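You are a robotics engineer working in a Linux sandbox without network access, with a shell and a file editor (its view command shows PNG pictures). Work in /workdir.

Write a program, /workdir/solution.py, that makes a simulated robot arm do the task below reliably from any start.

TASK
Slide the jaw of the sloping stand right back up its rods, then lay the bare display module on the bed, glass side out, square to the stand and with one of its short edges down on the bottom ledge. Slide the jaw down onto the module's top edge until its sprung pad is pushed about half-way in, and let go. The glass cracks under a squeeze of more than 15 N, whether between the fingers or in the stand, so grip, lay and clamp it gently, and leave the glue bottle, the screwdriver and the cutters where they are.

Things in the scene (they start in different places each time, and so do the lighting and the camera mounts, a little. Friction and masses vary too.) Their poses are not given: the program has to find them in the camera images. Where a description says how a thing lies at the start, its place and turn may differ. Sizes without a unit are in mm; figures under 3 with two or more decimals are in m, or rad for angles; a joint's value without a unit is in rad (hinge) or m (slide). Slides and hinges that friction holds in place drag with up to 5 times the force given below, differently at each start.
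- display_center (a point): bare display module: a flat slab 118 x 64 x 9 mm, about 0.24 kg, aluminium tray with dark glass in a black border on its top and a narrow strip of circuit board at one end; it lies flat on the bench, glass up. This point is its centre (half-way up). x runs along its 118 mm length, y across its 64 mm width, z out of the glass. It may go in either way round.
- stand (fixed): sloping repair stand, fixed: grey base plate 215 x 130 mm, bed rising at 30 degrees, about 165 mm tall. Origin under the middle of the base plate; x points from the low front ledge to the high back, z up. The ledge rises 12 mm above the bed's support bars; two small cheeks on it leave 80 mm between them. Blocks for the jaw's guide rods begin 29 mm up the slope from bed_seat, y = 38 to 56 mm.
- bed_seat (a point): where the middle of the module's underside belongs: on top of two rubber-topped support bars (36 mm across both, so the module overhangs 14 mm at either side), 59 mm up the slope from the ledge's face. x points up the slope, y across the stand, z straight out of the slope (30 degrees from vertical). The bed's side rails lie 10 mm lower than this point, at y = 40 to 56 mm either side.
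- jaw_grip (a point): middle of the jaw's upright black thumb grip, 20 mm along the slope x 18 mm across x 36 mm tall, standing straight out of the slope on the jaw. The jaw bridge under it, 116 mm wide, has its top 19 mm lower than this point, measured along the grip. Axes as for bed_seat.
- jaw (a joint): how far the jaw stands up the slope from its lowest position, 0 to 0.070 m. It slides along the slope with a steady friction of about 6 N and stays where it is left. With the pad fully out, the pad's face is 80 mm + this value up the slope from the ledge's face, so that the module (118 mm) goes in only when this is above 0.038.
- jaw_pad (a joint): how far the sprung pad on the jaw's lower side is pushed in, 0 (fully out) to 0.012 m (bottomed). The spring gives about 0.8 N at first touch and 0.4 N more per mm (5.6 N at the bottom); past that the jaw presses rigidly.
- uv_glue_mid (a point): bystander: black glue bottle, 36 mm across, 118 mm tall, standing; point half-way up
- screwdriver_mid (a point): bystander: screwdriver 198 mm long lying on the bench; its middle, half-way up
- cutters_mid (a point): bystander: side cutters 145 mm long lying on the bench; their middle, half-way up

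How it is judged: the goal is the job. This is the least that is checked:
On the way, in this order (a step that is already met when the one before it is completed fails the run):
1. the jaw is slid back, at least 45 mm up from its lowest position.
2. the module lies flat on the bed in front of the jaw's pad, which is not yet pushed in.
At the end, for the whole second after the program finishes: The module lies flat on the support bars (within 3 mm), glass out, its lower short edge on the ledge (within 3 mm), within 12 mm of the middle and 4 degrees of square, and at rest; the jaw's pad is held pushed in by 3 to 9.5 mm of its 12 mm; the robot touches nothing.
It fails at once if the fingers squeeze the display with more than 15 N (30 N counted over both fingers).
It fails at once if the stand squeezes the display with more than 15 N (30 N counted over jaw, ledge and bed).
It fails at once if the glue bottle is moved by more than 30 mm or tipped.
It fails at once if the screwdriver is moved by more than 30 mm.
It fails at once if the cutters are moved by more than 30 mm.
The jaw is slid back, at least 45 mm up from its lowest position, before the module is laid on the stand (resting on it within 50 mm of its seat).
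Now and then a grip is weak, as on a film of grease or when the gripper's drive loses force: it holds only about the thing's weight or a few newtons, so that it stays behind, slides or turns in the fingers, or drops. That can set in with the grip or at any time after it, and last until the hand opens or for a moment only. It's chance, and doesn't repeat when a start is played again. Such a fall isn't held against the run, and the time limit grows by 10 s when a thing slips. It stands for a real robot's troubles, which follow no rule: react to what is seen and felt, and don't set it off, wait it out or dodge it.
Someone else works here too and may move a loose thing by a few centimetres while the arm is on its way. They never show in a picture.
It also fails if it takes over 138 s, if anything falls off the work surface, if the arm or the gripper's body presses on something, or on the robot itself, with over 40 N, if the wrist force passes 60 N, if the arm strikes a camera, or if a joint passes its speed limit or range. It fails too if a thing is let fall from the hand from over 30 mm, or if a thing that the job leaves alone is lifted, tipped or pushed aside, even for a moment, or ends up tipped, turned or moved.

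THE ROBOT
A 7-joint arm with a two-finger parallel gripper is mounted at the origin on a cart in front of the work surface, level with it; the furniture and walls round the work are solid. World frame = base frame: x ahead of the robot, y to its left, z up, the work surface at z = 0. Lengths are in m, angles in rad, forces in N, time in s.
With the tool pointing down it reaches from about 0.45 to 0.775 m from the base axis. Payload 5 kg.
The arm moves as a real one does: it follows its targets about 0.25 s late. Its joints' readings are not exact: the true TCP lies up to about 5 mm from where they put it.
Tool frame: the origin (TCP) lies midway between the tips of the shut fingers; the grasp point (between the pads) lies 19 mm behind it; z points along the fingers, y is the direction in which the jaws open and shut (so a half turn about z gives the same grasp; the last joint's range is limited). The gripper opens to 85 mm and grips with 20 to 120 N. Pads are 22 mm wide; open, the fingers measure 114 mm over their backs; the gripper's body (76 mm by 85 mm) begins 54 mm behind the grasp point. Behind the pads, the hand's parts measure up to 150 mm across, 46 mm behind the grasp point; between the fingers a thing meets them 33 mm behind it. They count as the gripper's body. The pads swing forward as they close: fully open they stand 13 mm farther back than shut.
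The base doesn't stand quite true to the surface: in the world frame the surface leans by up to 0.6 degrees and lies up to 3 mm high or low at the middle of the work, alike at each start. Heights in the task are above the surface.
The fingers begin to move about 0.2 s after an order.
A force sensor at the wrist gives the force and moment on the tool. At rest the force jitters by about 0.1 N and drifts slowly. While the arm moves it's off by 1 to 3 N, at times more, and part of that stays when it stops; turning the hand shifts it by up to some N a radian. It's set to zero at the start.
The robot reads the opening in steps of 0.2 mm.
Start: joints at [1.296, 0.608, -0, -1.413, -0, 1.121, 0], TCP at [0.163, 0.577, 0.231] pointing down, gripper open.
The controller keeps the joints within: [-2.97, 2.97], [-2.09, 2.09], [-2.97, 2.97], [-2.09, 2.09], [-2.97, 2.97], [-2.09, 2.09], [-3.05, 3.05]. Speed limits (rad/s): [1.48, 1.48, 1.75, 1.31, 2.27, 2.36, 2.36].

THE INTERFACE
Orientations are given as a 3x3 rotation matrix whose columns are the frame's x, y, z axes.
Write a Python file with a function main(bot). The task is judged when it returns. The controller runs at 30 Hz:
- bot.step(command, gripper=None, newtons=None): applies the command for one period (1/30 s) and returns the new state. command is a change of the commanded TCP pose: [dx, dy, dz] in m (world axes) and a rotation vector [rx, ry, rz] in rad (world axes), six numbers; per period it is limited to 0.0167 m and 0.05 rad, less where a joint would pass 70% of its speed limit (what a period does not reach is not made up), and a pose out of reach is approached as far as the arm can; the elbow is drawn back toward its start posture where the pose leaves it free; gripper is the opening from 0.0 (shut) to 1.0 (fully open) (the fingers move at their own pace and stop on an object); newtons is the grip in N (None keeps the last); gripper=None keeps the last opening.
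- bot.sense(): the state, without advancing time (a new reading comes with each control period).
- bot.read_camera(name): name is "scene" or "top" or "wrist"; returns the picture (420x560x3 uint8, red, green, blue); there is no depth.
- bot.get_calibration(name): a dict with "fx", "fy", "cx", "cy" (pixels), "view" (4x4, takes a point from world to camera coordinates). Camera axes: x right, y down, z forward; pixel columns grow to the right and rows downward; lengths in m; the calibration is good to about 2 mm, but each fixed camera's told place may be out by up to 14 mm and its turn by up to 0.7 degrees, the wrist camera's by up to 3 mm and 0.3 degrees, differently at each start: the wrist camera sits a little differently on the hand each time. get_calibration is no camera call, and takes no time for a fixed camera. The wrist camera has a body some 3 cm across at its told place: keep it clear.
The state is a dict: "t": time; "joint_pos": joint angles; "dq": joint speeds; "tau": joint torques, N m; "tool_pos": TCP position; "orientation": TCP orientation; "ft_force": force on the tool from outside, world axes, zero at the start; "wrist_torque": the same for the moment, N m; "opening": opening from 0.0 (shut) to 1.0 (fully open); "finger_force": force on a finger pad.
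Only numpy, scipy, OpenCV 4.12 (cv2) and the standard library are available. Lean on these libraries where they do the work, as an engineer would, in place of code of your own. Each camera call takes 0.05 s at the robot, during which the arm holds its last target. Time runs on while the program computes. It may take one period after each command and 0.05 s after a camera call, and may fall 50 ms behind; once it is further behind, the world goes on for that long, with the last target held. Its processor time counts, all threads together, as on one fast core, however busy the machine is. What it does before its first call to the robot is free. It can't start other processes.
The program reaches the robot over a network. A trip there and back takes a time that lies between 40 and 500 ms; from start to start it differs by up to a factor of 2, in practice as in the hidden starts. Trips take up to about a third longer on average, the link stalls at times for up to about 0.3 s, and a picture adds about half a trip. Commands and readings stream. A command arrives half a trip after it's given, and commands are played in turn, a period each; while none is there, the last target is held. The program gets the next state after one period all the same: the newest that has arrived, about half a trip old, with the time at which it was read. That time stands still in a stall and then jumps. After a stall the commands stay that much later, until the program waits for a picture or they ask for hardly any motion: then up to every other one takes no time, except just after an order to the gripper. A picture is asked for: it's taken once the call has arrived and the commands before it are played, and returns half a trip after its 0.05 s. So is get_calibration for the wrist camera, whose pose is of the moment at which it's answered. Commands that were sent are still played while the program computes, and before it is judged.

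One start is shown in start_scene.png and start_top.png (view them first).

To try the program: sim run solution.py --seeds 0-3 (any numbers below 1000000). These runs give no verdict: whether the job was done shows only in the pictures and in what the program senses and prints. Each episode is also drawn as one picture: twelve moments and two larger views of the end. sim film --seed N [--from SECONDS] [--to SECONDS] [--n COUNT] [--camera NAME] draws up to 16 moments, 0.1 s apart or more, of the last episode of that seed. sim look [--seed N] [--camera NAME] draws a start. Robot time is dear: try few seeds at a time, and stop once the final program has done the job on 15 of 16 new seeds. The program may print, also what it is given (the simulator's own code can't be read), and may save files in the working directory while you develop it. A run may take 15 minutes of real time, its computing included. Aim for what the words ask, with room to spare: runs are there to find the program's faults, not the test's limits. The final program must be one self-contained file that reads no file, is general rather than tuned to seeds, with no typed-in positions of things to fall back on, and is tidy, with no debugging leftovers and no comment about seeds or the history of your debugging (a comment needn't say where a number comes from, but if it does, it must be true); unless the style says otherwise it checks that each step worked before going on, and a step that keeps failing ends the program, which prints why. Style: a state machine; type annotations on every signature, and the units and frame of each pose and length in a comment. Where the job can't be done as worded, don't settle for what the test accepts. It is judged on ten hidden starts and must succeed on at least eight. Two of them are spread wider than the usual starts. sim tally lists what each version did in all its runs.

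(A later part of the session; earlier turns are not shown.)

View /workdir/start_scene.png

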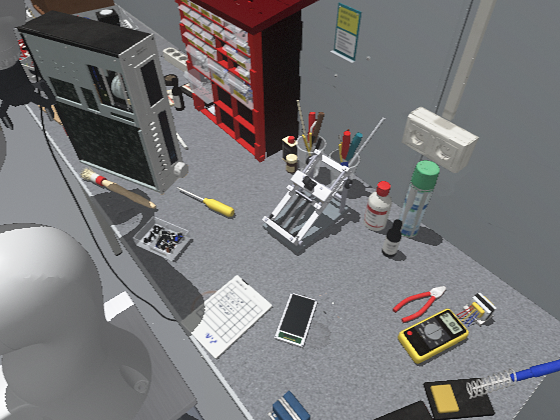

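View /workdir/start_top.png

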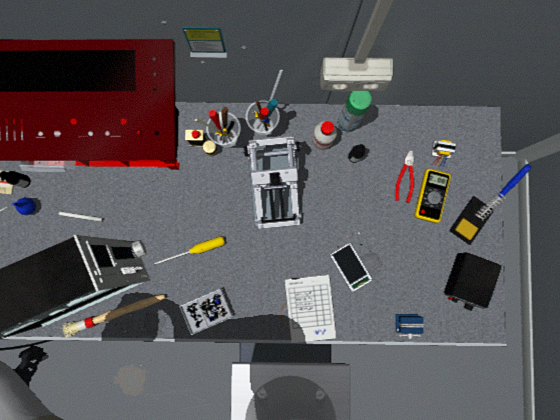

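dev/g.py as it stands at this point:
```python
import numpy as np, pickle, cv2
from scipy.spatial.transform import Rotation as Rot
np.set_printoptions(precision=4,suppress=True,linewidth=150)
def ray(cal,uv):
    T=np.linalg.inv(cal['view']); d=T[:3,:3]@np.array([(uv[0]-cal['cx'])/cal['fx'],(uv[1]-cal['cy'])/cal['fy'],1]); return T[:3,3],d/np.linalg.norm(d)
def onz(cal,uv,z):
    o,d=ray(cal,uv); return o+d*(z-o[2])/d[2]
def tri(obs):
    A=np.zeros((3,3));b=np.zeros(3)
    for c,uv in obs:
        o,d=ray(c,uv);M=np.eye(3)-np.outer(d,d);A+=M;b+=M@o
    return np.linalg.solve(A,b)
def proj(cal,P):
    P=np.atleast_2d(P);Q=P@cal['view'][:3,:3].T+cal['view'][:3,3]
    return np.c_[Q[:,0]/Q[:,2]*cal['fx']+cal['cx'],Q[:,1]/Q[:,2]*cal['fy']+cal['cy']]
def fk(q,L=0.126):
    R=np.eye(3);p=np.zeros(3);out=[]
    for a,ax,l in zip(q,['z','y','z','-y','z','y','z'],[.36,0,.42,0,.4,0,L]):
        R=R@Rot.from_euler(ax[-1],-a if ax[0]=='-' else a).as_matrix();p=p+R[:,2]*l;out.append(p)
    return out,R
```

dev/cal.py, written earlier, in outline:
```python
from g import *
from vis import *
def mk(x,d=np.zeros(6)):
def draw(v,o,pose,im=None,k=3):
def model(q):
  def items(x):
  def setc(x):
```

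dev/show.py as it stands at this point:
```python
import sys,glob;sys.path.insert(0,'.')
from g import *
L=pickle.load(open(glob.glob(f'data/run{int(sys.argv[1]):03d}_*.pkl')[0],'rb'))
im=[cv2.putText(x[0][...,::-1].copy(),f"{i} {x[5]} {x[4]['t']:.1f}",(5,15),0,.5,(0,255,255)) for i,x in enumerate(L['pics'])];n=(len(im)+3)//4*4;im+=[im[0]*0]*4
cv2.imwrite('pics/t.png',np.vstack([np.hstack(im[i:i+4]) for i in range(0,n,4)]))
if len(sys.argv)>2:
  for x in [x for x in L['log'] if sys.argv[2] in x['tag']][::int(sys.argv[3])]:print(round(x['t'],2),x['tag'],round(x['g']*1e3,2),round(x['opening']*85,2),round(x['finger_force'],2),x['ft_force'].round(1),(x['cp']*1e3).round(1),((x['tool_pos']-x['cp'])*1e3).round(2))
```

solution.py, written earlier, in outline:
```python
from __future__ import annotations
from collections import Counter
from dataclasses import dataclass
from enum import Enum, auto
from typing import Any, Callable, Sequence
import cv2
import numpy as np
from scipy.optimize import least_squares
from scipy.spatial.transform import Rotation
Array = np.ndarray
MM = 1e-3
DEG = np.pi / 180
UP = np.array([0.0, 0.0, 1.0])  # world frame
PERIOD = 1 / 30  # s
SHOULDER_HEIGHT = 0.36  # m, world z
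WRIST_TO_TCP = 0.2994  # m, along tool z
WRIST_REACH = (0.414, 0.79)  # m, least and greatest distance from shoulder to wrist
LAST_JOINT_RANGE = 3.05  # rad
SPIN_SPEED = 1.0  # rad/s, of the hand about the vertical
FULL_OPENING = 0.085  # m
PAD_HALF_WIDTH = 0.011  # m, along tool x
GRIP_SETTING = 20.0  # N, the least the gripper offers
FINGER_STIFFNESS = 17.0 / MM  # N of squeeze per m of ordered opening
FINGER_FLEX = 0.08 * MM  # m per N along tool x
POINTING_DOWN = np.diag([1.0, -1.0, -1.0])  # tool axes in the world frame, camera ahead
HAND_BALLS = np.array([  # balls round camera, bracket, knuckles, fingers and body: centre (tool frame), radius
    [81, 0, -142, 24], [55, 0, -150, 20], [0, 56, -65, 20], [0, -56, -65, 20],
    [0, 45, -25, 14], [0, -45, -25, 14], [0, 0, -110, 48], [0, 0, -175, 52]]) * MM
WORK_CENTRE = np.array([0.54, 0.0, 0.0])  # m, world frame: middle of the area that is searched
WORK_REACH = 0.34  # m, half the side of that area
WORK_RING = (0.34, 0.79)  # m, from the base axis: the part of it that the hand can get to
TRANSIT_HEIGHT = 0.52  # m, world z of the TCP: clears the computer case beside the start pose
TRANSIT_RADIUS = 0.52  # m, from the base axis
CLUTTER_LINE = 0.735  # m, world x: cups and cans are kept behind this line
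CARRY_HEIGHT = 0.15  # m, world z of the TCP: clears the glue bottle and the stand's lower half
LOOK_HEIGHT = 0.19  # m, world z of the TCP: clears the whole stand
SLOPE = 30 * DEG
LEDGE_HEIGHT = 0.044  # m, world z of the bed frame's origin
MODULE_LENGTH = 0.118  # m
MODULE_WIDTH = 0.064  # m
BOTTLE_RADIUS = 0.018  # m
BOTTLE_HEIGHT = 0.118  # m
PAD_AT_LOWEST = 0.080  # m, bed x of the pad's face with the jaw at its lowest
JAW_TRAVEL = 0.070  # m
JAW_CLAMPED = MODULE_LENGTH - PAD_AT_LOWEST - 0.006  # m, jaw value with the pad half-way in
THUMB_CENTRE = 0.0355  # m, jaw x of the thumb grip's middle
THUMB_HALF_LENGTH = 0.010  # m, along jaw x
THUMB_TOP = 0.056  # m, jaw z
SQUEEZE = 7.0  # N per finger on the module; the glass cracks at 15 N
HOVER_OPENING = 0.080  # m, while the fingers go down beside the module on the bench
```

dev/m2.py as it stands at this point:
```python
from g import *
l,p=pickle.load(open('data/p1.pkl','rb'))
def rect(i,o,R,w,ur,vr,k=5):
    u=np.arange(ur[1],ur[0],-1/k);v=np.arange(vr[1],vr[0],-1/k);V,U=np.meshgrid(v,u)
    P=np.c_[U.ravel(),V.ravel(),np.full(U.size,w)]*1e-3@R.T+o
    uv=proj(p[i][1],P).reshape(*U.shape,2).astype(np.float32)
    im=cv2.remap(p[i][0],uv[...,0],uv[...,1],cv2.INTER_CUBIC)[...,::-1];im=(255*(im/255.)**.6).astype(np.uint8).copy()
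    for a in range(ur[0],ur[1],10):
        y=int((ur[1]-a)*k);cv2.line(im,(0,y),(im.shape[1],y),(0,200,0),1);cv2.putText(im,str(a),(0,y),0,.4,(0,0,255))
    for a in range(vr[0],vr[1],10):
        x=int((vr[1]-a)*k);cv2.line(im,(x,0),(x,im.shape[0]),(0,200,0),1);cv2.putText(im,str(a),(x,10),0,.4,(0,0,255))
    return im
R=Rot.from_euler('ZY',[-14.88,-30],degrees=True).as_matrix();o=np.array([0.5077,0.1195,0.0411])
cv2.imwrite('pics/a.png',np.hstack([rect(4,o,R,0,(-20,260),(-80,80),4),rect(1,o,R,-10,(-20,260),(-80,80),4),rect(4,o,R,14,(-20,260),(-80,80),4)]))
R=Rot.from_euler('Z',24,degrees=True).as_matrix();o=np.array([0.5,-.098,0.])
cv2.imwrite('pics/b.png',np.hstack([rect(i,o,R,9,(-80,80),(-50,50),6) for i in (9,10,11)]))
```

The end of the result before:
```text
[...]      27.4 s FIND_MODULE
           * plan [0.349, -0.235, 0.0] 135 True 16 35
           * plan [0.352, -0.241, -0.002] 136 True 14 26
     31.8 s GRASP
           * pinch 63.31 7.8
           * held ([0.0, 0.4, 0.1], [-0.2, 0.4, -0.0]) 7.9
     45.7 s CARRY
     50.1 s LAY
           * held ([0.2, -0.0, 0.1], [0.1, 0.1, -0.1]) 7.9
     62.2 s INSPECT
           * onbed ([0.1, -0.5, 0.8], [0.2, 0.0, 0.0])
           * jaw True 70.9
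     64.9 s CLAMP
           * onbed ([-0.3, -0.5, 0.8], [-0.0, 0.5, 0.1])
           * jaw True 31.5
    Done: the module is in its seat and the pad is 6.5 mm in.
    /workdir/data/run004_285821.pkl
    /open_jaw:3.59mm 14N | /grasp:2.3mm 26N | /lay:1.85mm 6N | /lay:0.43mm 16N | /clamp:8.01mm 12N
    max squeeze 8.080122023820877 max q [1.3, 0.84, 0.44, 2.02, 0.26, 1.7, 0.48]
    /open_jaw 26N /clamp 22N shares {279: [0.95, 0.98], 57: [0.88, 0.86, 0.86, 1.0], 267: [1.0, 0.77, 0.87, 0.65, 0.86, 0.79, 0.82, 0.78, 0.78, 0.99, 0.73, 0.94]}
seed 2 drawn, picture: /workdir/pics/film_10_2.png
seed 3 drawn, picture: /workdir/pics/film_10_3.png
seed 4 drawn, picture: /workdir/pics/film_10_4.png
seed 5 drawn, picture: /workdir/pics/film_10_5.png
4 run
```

```bash
cd /workdir; cat > dev/t3.py <<'E'
import sys,glob;sys.path.insert(0,'.')
from g import *
from solution import *
from cal import draw
L=pickle.load(open(glob.glob('data/run005_*.pkl')[0],'rb'))
V=[View(x[0],x[1],Pose(x[2],x[3])) for x in L['pics']]
b=measure_stand(V[1],Pose(np.array([.525,.059,.044]),turn(-12.7*DEG,SLOPE)),.01)
ims=[]
for i,x in enumerate(L['pics']):
  if x[5] in('/inspect','/clamp'):
    m=measure_module(V[i],seat_pose(b),.008,range(-4,5,2),2);ims.append(draw(V[i],MODULE_OUTLINE,m,None,6)[150*6:310*6,220*6:340*6])
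cv2.imwrite('pics/a.png',np.hstack(ims))
E
python3 dev/t3.py; python3 dev/show.py 5 /lay 4 | sed -n 25,75p
```

View /workdir/pics/a.png

```text
48.94 /lay/feel 63.32 63.54 7.52 [ 1.   3.7 -3.4] [570.4  48.5  75.2] [ 0.01 -0.08 -0.02]
49.08 /lay/feel 63.32 63.54 7.52 [ 0.9  3.7 -3.5] [570.3  48.5  75.1] [ 0.17 -0.1   0.07]
49.19 /lay/feel 63.32 63.54 7.52 [ 0.7  3.5 -3.3] [570.1  48.5  75. ] [ 0.33 -0.14  0.16]
49.35 /lay/feel 63.32 63.54 7.52 [ 0.9  3.5 -3.1] [570.   48.6  74.9] [ 0.48 -0.16  0.25]
49.45 /lay/feel 63.32 63.54 7.53 [ 1.   3.5 -3.1] [569.9  48.6  74.9] [ 0.56 -0.17  0.3 ]
49.61 /lay/feel 63.32 63.54 7.52 [ 1.2  3.4 -3.3] [569.8  48.6  74.9] [ 0.56 -0.17  0.3 ]
49.73 /lay/feel 63.32 63.54 7.52 [ 0.9  3.5 -3.1] [569.8  48.6  74.8] [ 0.54 -0.2   0.27]
49.88 /lay/feel 63.32 63.54 7.52 [ 0.8  3.6 -3. ] [569.6  48.6  74.7] [ 0.51 -0.15  0.26]
50.01 /lay/feel 63.32 63.54 7.52 [ 0.8  3.4 -3.1] [569.5  48.7  74.6] [ 0.53 -0.18  0.27]
50.13 /lay/feel 63.32 63.54 7.52 [ 0.7  3.3 -3.3] [569.4  48.7  74.6] [ 0.54 -0.18  0.29]
50.29 /lay/feel 63.32 63.54 7.52 [ 0.9  3.2 -3.3] [569.2  48.7  74.5] [ 0.58 -0.18  0.31]
50.42 /lay/feel 63.32 63.54 7.52 [ 0.8  3.2 -3.3] [569.2  48.7  74.5] [ 0.54 -0.17  0.28]
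50.5 /lay/feel 63.32 63.54 7.52 [ 0.8  3.4 -3.5] [569.1  48.7  74.4] [ 0.54 -0.18  0.28]
50.66 /lay/feel 63.32 63.54 7.53 [ 1.   3.3 -3.4] [569.   48.8  74.4] [ 0.52 -0.18  0.26]
50.83 /lay/feel 63.32 63.54 7.57 [ 1.8  2.8 -2.8] [568.9  48.8  74.3] [ 0.56 -0.17  0.29]
50.94 /lay/feel 63.32 63.54 7.6 [ 2.7  2.3 -2.1] [569.7  48.6  74.8] [-0.26  0.01 -0.2 ]
51.08 /lay/feel 63.32 63.54 7.62 [ 3.4  2.  -1.5] [569.7  48.6  74.8] [-0.29  0.02 -0.22]
51.21 /lay/feel 63.32 63.54 7.64 [ 3.9  2.  -1.4] [569.7  48.6  74.8] [-0.29  0.02 -0.22]
51.36 /lay/feel 63.32 63.54 7.66 [ 4.4  1.6 -0.8] [569.7  48.6  74.8] [-0.31  0.02 -0.23]
51.49 /lay/feel 63.32 63.54 7.69 [ 4.9  1.5 -0.5] [569.7  48.6  74.8] [-0.31  0.05 -0.23]
51.6 /lay/feel 63.32 63.54 7.61 [ 2.7  2.3 -2.1] [569.7  48.6  74.8] [-0.3 -0.  -0.2]
51.75 /lay/feel 63.32 63.54 7.54 [ 1.3  3.2 -3.3] [569.7  48.6  74.8] [-0.23 -0.02 -0.17]
51.9 /lay/feel 63.32 63.54 7.52 [ 1.1  3.3 -3.6] [569.7  48.6  74.8] [-0.2  -0.02 -0.15]
52.03 /lay/feel 63.32 63.54 7.52 [ 1.1  3.2 -3.3] [569.7  48.6  74.8] [-0.15 -0.02 -0.12]
52.13 /lay/feel 63.32 63.54 7.52 [ 1.   3.3 -3.7] [569.7  48.6  74.8] [-0.15 -0.03 -0.1 ]
52.27 /lay/feel 63.32 63.54 7.53 [ 1.2  3.3 -3.6] [569.8  48.6  74.7] [-0.19 -0.01 -0.01]
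52.42 /lay/feel 63.32 63.54 7.53 [ 1.   3.3 -3.6] [569.8  48.6  74.6] [-0.23  0.02  0.07]
52.56 /lay/feel 63.32 63.54 7.53 [ 1.   3.2 -3.7] [569.9  48.6  74.5] [-0.27  0.    0.14]
52.69 /lay/feel 63.32 63.54 7.53 [ 1.1  3.4 -3.6] [569.9  48.6  74.5] [-0.32  0.02  0.21]
52.83 /lay/feel 63.32 63.54 7.53 [ 1.1  3.2 -3.5] [569.9  48.6  74.4] [-0.32  0.02  0.22]
52.96 /lay/feel 63.32 63.54 7.52 [ 0.8  3.4 -3.4] [569.9  48.6  74.4] [-0.32  0.02  0.22]
53.02 /lay/feel 63.32 63.54 7.52 [ 0.9  3.5 -3.8] [570.   48.6  74.4] [-0.32  0.02  0.22]
53.19 /lay/feel 63.32 63.54 7.53 [ 0.7  3.3 -3.5] [570.   48.6  74.3] [-0.3   0.02  0.22]
53.28 /lay/feel 63.32 63.54 7.52 [ 0.7  3.5 -3.3] [570.   48.5  74.2] [-0.3   0.01  0.24]
53.38 /lay/feel 63.32 63.54 7.54 [ 0.5  3.2 -3.2] [570.1  48.5  74.2] [-0.32  0.02  0.21]
53.59 /lay/feel 63.32 63.54 7.56 [ 0.8  3.2 -3.1] [570.1  48.5  74.1] [-0.3   0.    0.22]
53.67 /lay/feel 63.32 63.54 7.56 [ 0.7  3.4 -3. ] [570.1  48.5  74.1] [-0.33  0.02  0.21]
53.89 /lay/feel 63.32 63.54 7.58 [ 0.4  3.6 -2.5] [570.1  48.5  74.1] [-0.32  0.01  0.2 ]
54.03 /lay/feel 63.32 63.54 7.6 [ 0.   3.3 -2.5] [570.2  48.5  74. ] [-0.34 -0.    0.19]
54.14 /lay/feel 63.32 63.54 7.62 [-0.2  3.4 -2.3] [570.2  48.5  73.9] [-0.35  0.02  0.19]
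54.27 /lay 72.0 63.54 7.64 [-0.5  3.6 -2.1] [569.9  48.6  74.4] [-0.05 -0.06 -0.34]
54.42 /lay 72.0 63.54 7.66 [-0.6  3.4 -2.1] [569.9  48.6  74.4] [-0.02 -0.04 -0.41]
54.52 /lay 72.0 63.54 7.73 [-1.3  3.6 -1.4] [569.9  48.6  74.4] [-0.01 -0.06 -0.46]
54.63 /lay 72.0 63.54 7.72 [-1.2  3.4 -1.5] [569.9  48.6  74.4] [ 0.01 -0.06 -0.44]
54.83 /lay 72.0 68.08 0.0 [ 0.5  3.5 -0.1] [569.9  48.6  74.4] [-0.01 -0.04 -0.18]
54.95 /lay 72.0 71.9 0.0 [ 0.4  3.7 -0.1] [569.9  48.6  74.4] [ 0.05 -0.01 -0.05]
55.1 /lay 72.0 71.9 0.0 [ 0.5  3.4 -0.4] [569.9  48.6  74.4] [ 0.02 -0.01 -0.01]
55.23 /lay 72.0 71.9 0.0 [ 0.6  3.8 -0.4] [569.9  48.6  74.4] [ 0.01 -0.01 -0.  ]
55.35 /lay 72.0 71.9 0.0 [ 0.4  3.7 -0.4] [569.3  48.7  75.6] [ 0.66 -0.16 -1.17]
55.49 /lay 72.0 71.9 0.0 [ 0.4  3.5 -0.6] [566.4  49.4  80.8] [ 3.57 -0.81 -6.38]
55.62 /lay 72.0 71.9 0.0 [ 0.5  3.6 -0.5] [561.3  50.5  89.9] [  8.66  -1.99 -15.49]
```

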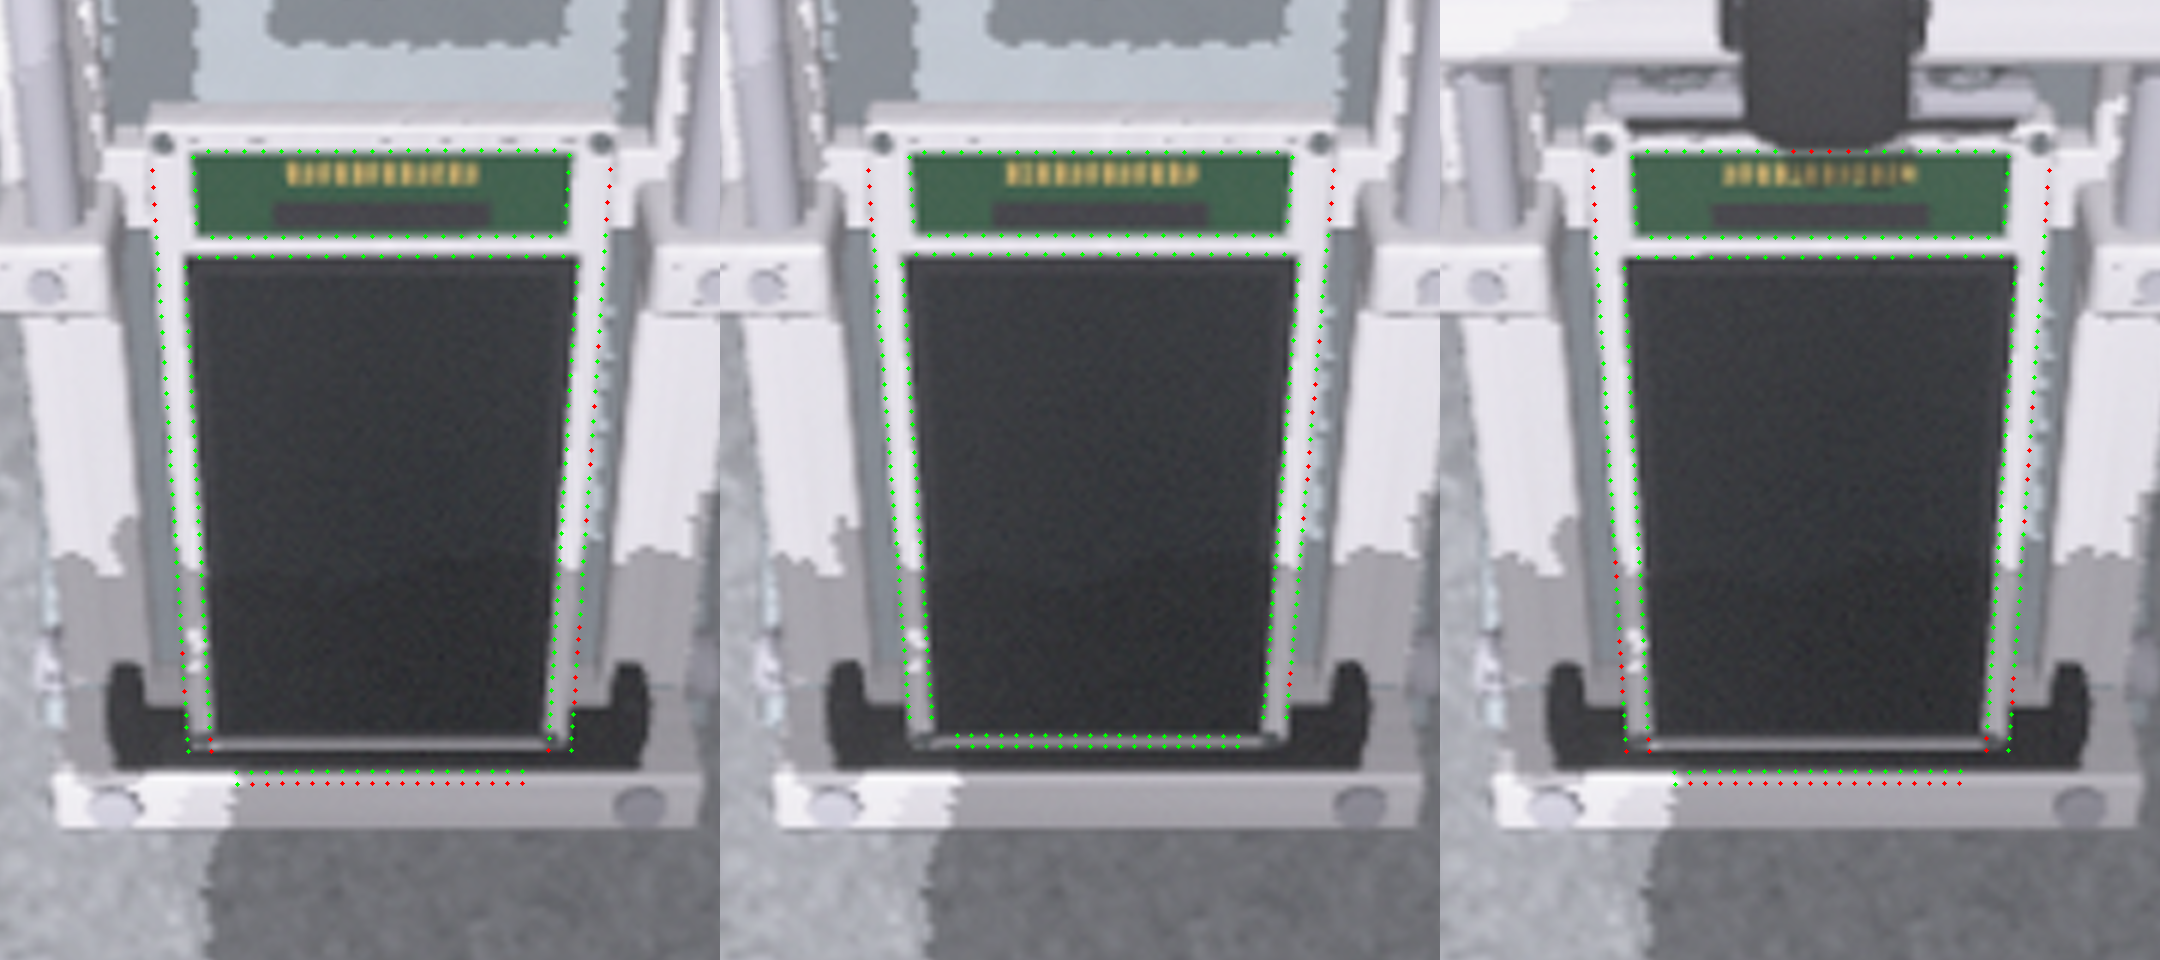

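```bash
cd /workdir; python3 dev/show.py 4 /lay 2 | awk '$1>58.8 && $1<61.6'
```

```text
58.91 /lay/feel 63.31 63.54 7.9 [ 1.3 -0.8 -1.7] [525.9  47.9  74.1] [-0.24  0.    0.18]
58.99 /lay/feel 63.31 63.54 7.9 [ 1.3 -1.1 -1.9] [525.9  47.9  74.1] [-0.26  0.01  0.22]
59.06 /lay/feel 63.31 63.54 7.9 [ 1.6 -1.  -1.7] [525.9  47.9  74. ] [-0.28  0.    0.25]
59.12 /lay/feel 63.31 63.54 7.9 [ 1.4 -1.1 -1.5] [526.   47.9  74. ] [-0.3   0.    0.27]
59.13 /lay/feel 63.31 63.54 7.9 [ 1.1 -1.  -1.7] [526.   47.9  74. ] [-0.3   0.    0.27]
59.26 /lay/feel 63.31 63.54 7.9 [ 1.3 -1.1 -1.6] [526.   47.9  74. ] [-0.28  0.02  0.26]
59.33 /lay/feel 63.31 63.54 7.9 [ 1.2 -1.2 -1.8] [526.   47.9  74. ] [-0.28  0.05  0.27]
59.38 /lay/feel 63.31 63.54 7.9 [ 1.3 -1.3 -1.9] [526.   47.9  74. ] [-0.27  0.02  0.28]
59.43 /lay/feel 63.31 63.54 7.9 [ 1.2 -1.1 -1.9] [526.   47.9  73.9] [-0.28 -0.    0.26]
59.5 /lay/feel 63.31 63.54 7.9 [ 1.3 -1.2 -1.6] [526.   47.8  73.9] [-0.29 -0.    0.25]
59.57 /lay/feel 63.31 63.54 7.9 [ 1.2 -1.  -1.8] [526.   47.8  73.9] [-0.29  0.01  0.26]
59.59 /lay/feel 63.31 63.54 7.9 [ 1.1 -1.1 -1.8] [526.1  47.8  73.8] [-0.29  0.02  0.27]
59.66 /lay/feel 63.31 63.54 7.92 [ 1.  -0.9 -1.4] [526.1  47.8  73.8] [-0.29  0.    0.26]
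59.73 /lay/feel 63.31 63.54 7.93 [ 0.8 -0.8 -1.2] [526.1  47.8  73.8] [-0.29 -0.    0.25]
59.79 /lay/feel 63.31 63.54 7.94 [ 0.8 -0.8 -1.3] [526.1  47.8  73.8] [-0.28  0.01  0.26]
59.91 /lay/feel 63.31 63.54 7.96 [ 0.7 -0.7 -1. ] [526.1  47.8  73.7] [-0.29  0.01  0.24]
59.98 /lay/feel 63.31 63.54 7.96 [ 0.5 -0.5 -1.1] [526.1  47.8  73.7] [-0.31 -0.01  0.25]
60.05 /lay/feel 63.31 63.54 7.97 [ 0.6 -0.8 -1. ] [526.1  47.8  73.7] [-0.3   0.01  0.26]
60.12 /lay/feel 63.31 63.54 7.98 [ 0.5 -0.7 -0.7] [526.2  47.8  73.7] [-0.29  0.03  0.27]
60.18 /lay/feel 63.31 63.54 7.98 [ 0.4 -0.7 -0.9] [526.2  47.8  73.7] [-0.29  0.    0.27]
60.25 /lay/feel 63.31 63.54 7.99 [ 0.2 -0.8 -0.5] [526.2  47.8  73.6] [-0.3   0.01  0.25]
60.32 /lay 72.0 63.54 8.02 [-0.  -0.9 -0.5] [525.9  47.9  74.1] [-0.01 -0.01 -0.25]
60.38 /lay 72.0 63.54 8.2 [-0.7 -0.8  1.3] [525.9  47.9  74.1] [-0.01 -0.01 -0.28]
60.45 /lay 72.0 63.54 8.38 [-1.9 -0.6  2.9] [525.9  47.9  74.1] [-0.   -0.04 -0.3 ]
60.52 /lay 72.0 63.54 8.57 [-2.7 -0.5  4.8] [525.9  47.9  74.1] [-0.   -0.02 -0.32]
60.59 /lay 72.0 63.54 8.75 [-3.8 -0.4  6.8] [525.9  47.9  74.1] [ 0.01 -0.04 -0.33]
60.66 /lay 72.0 63.54 8.92 [-4.8 -0.5  8.5] [525.9  47.9  74.1] [ 0.01 -0.05 -0.35]
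60.71 /lay 72.0 63.54 9.03 [-5.1 -0.1  9.6] [525.9  47.9  74.1] [ 0.03 -0.03 -0.35]
60.71 /lay 72.0 63.54 9.03 [-5.1 -0.1  9.6] [525.9  47.9  74.1] [ 0.03 -0.03 -0.35]
60.84 /lay 72.0 63.54 9.26 [-6.1 -0.2 11.7] [525.9  47.9  74.1] [ 0.03 -0.03 -0.38]
60.89 /lay 72.0 63.54 9.33 [-6.7 -0.1 12.5] [525.9  47.9  74.1] [ 0.04 -0.03 -0.38]
60.89 /lay 72.0 63.54 9.33 [-6.7 -0.1 12.5] [525.9  47.9  74.1] [ 0.04 -0.03 -0.38]
60.96 /lay 72.0 63.54 8.86 [-4.3 -0.5  7.8] [525.9  47.9  74.1] [ 0.03 -0.04 -0.34]
61.02 /lay 72.0 63.54 8.25 [-1.4 -0.5  1.6] [525.9  47.9  74.1] [ 0.02 -0.02 -0.27]
61.09 /lay 72.0 64.74 0.0 [ 0.7 -0.8  0.7] [525.9  47.9  74.1] [-0.01 -0.02 -0.24]
61.26 /lay 72.0 71.9 0.0 [ 1.4 -1.   0.9] [525.9  47.9  74.1] [ 0.03 -0.02 -0.08]
61.33 /lay 72.0 71.9 0.0 [ 1.5 -0.8  0.8] [525.9  47.9  74.1] [ 0.02 -0.02 -0.04]
61.36 /lay 72.0 71.9 0.0 [ 1.3 -1.2  0.8] [525.9  47.9  74.1] [ 0.05 -0.01 -0.  ]
61.42 /lay 72.0 71.9 0.0 [ 1.2 -0.9  0.7] [525.9  47.9  74.1] [ 0.03  0.01 -0.01]
61.49 /lay 72.0 71.9 0.0 [ 0.9 -0.8  0.6] [525.9  47.9  74.1] [ 0.01 -0.01 -0.01]
61.55 /lay 72.0 71.9 0.0 [ 0.9 -1.   0.7] [525.6  47.9  74.6] [ 0.32 -0.04 -0.52]
61.56 /lay 72.0 71.9 0.0 [ 1.  -0.8  0.6] [524.7  48.   76.2] [ 1.21 -0.14 -2.07]
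```

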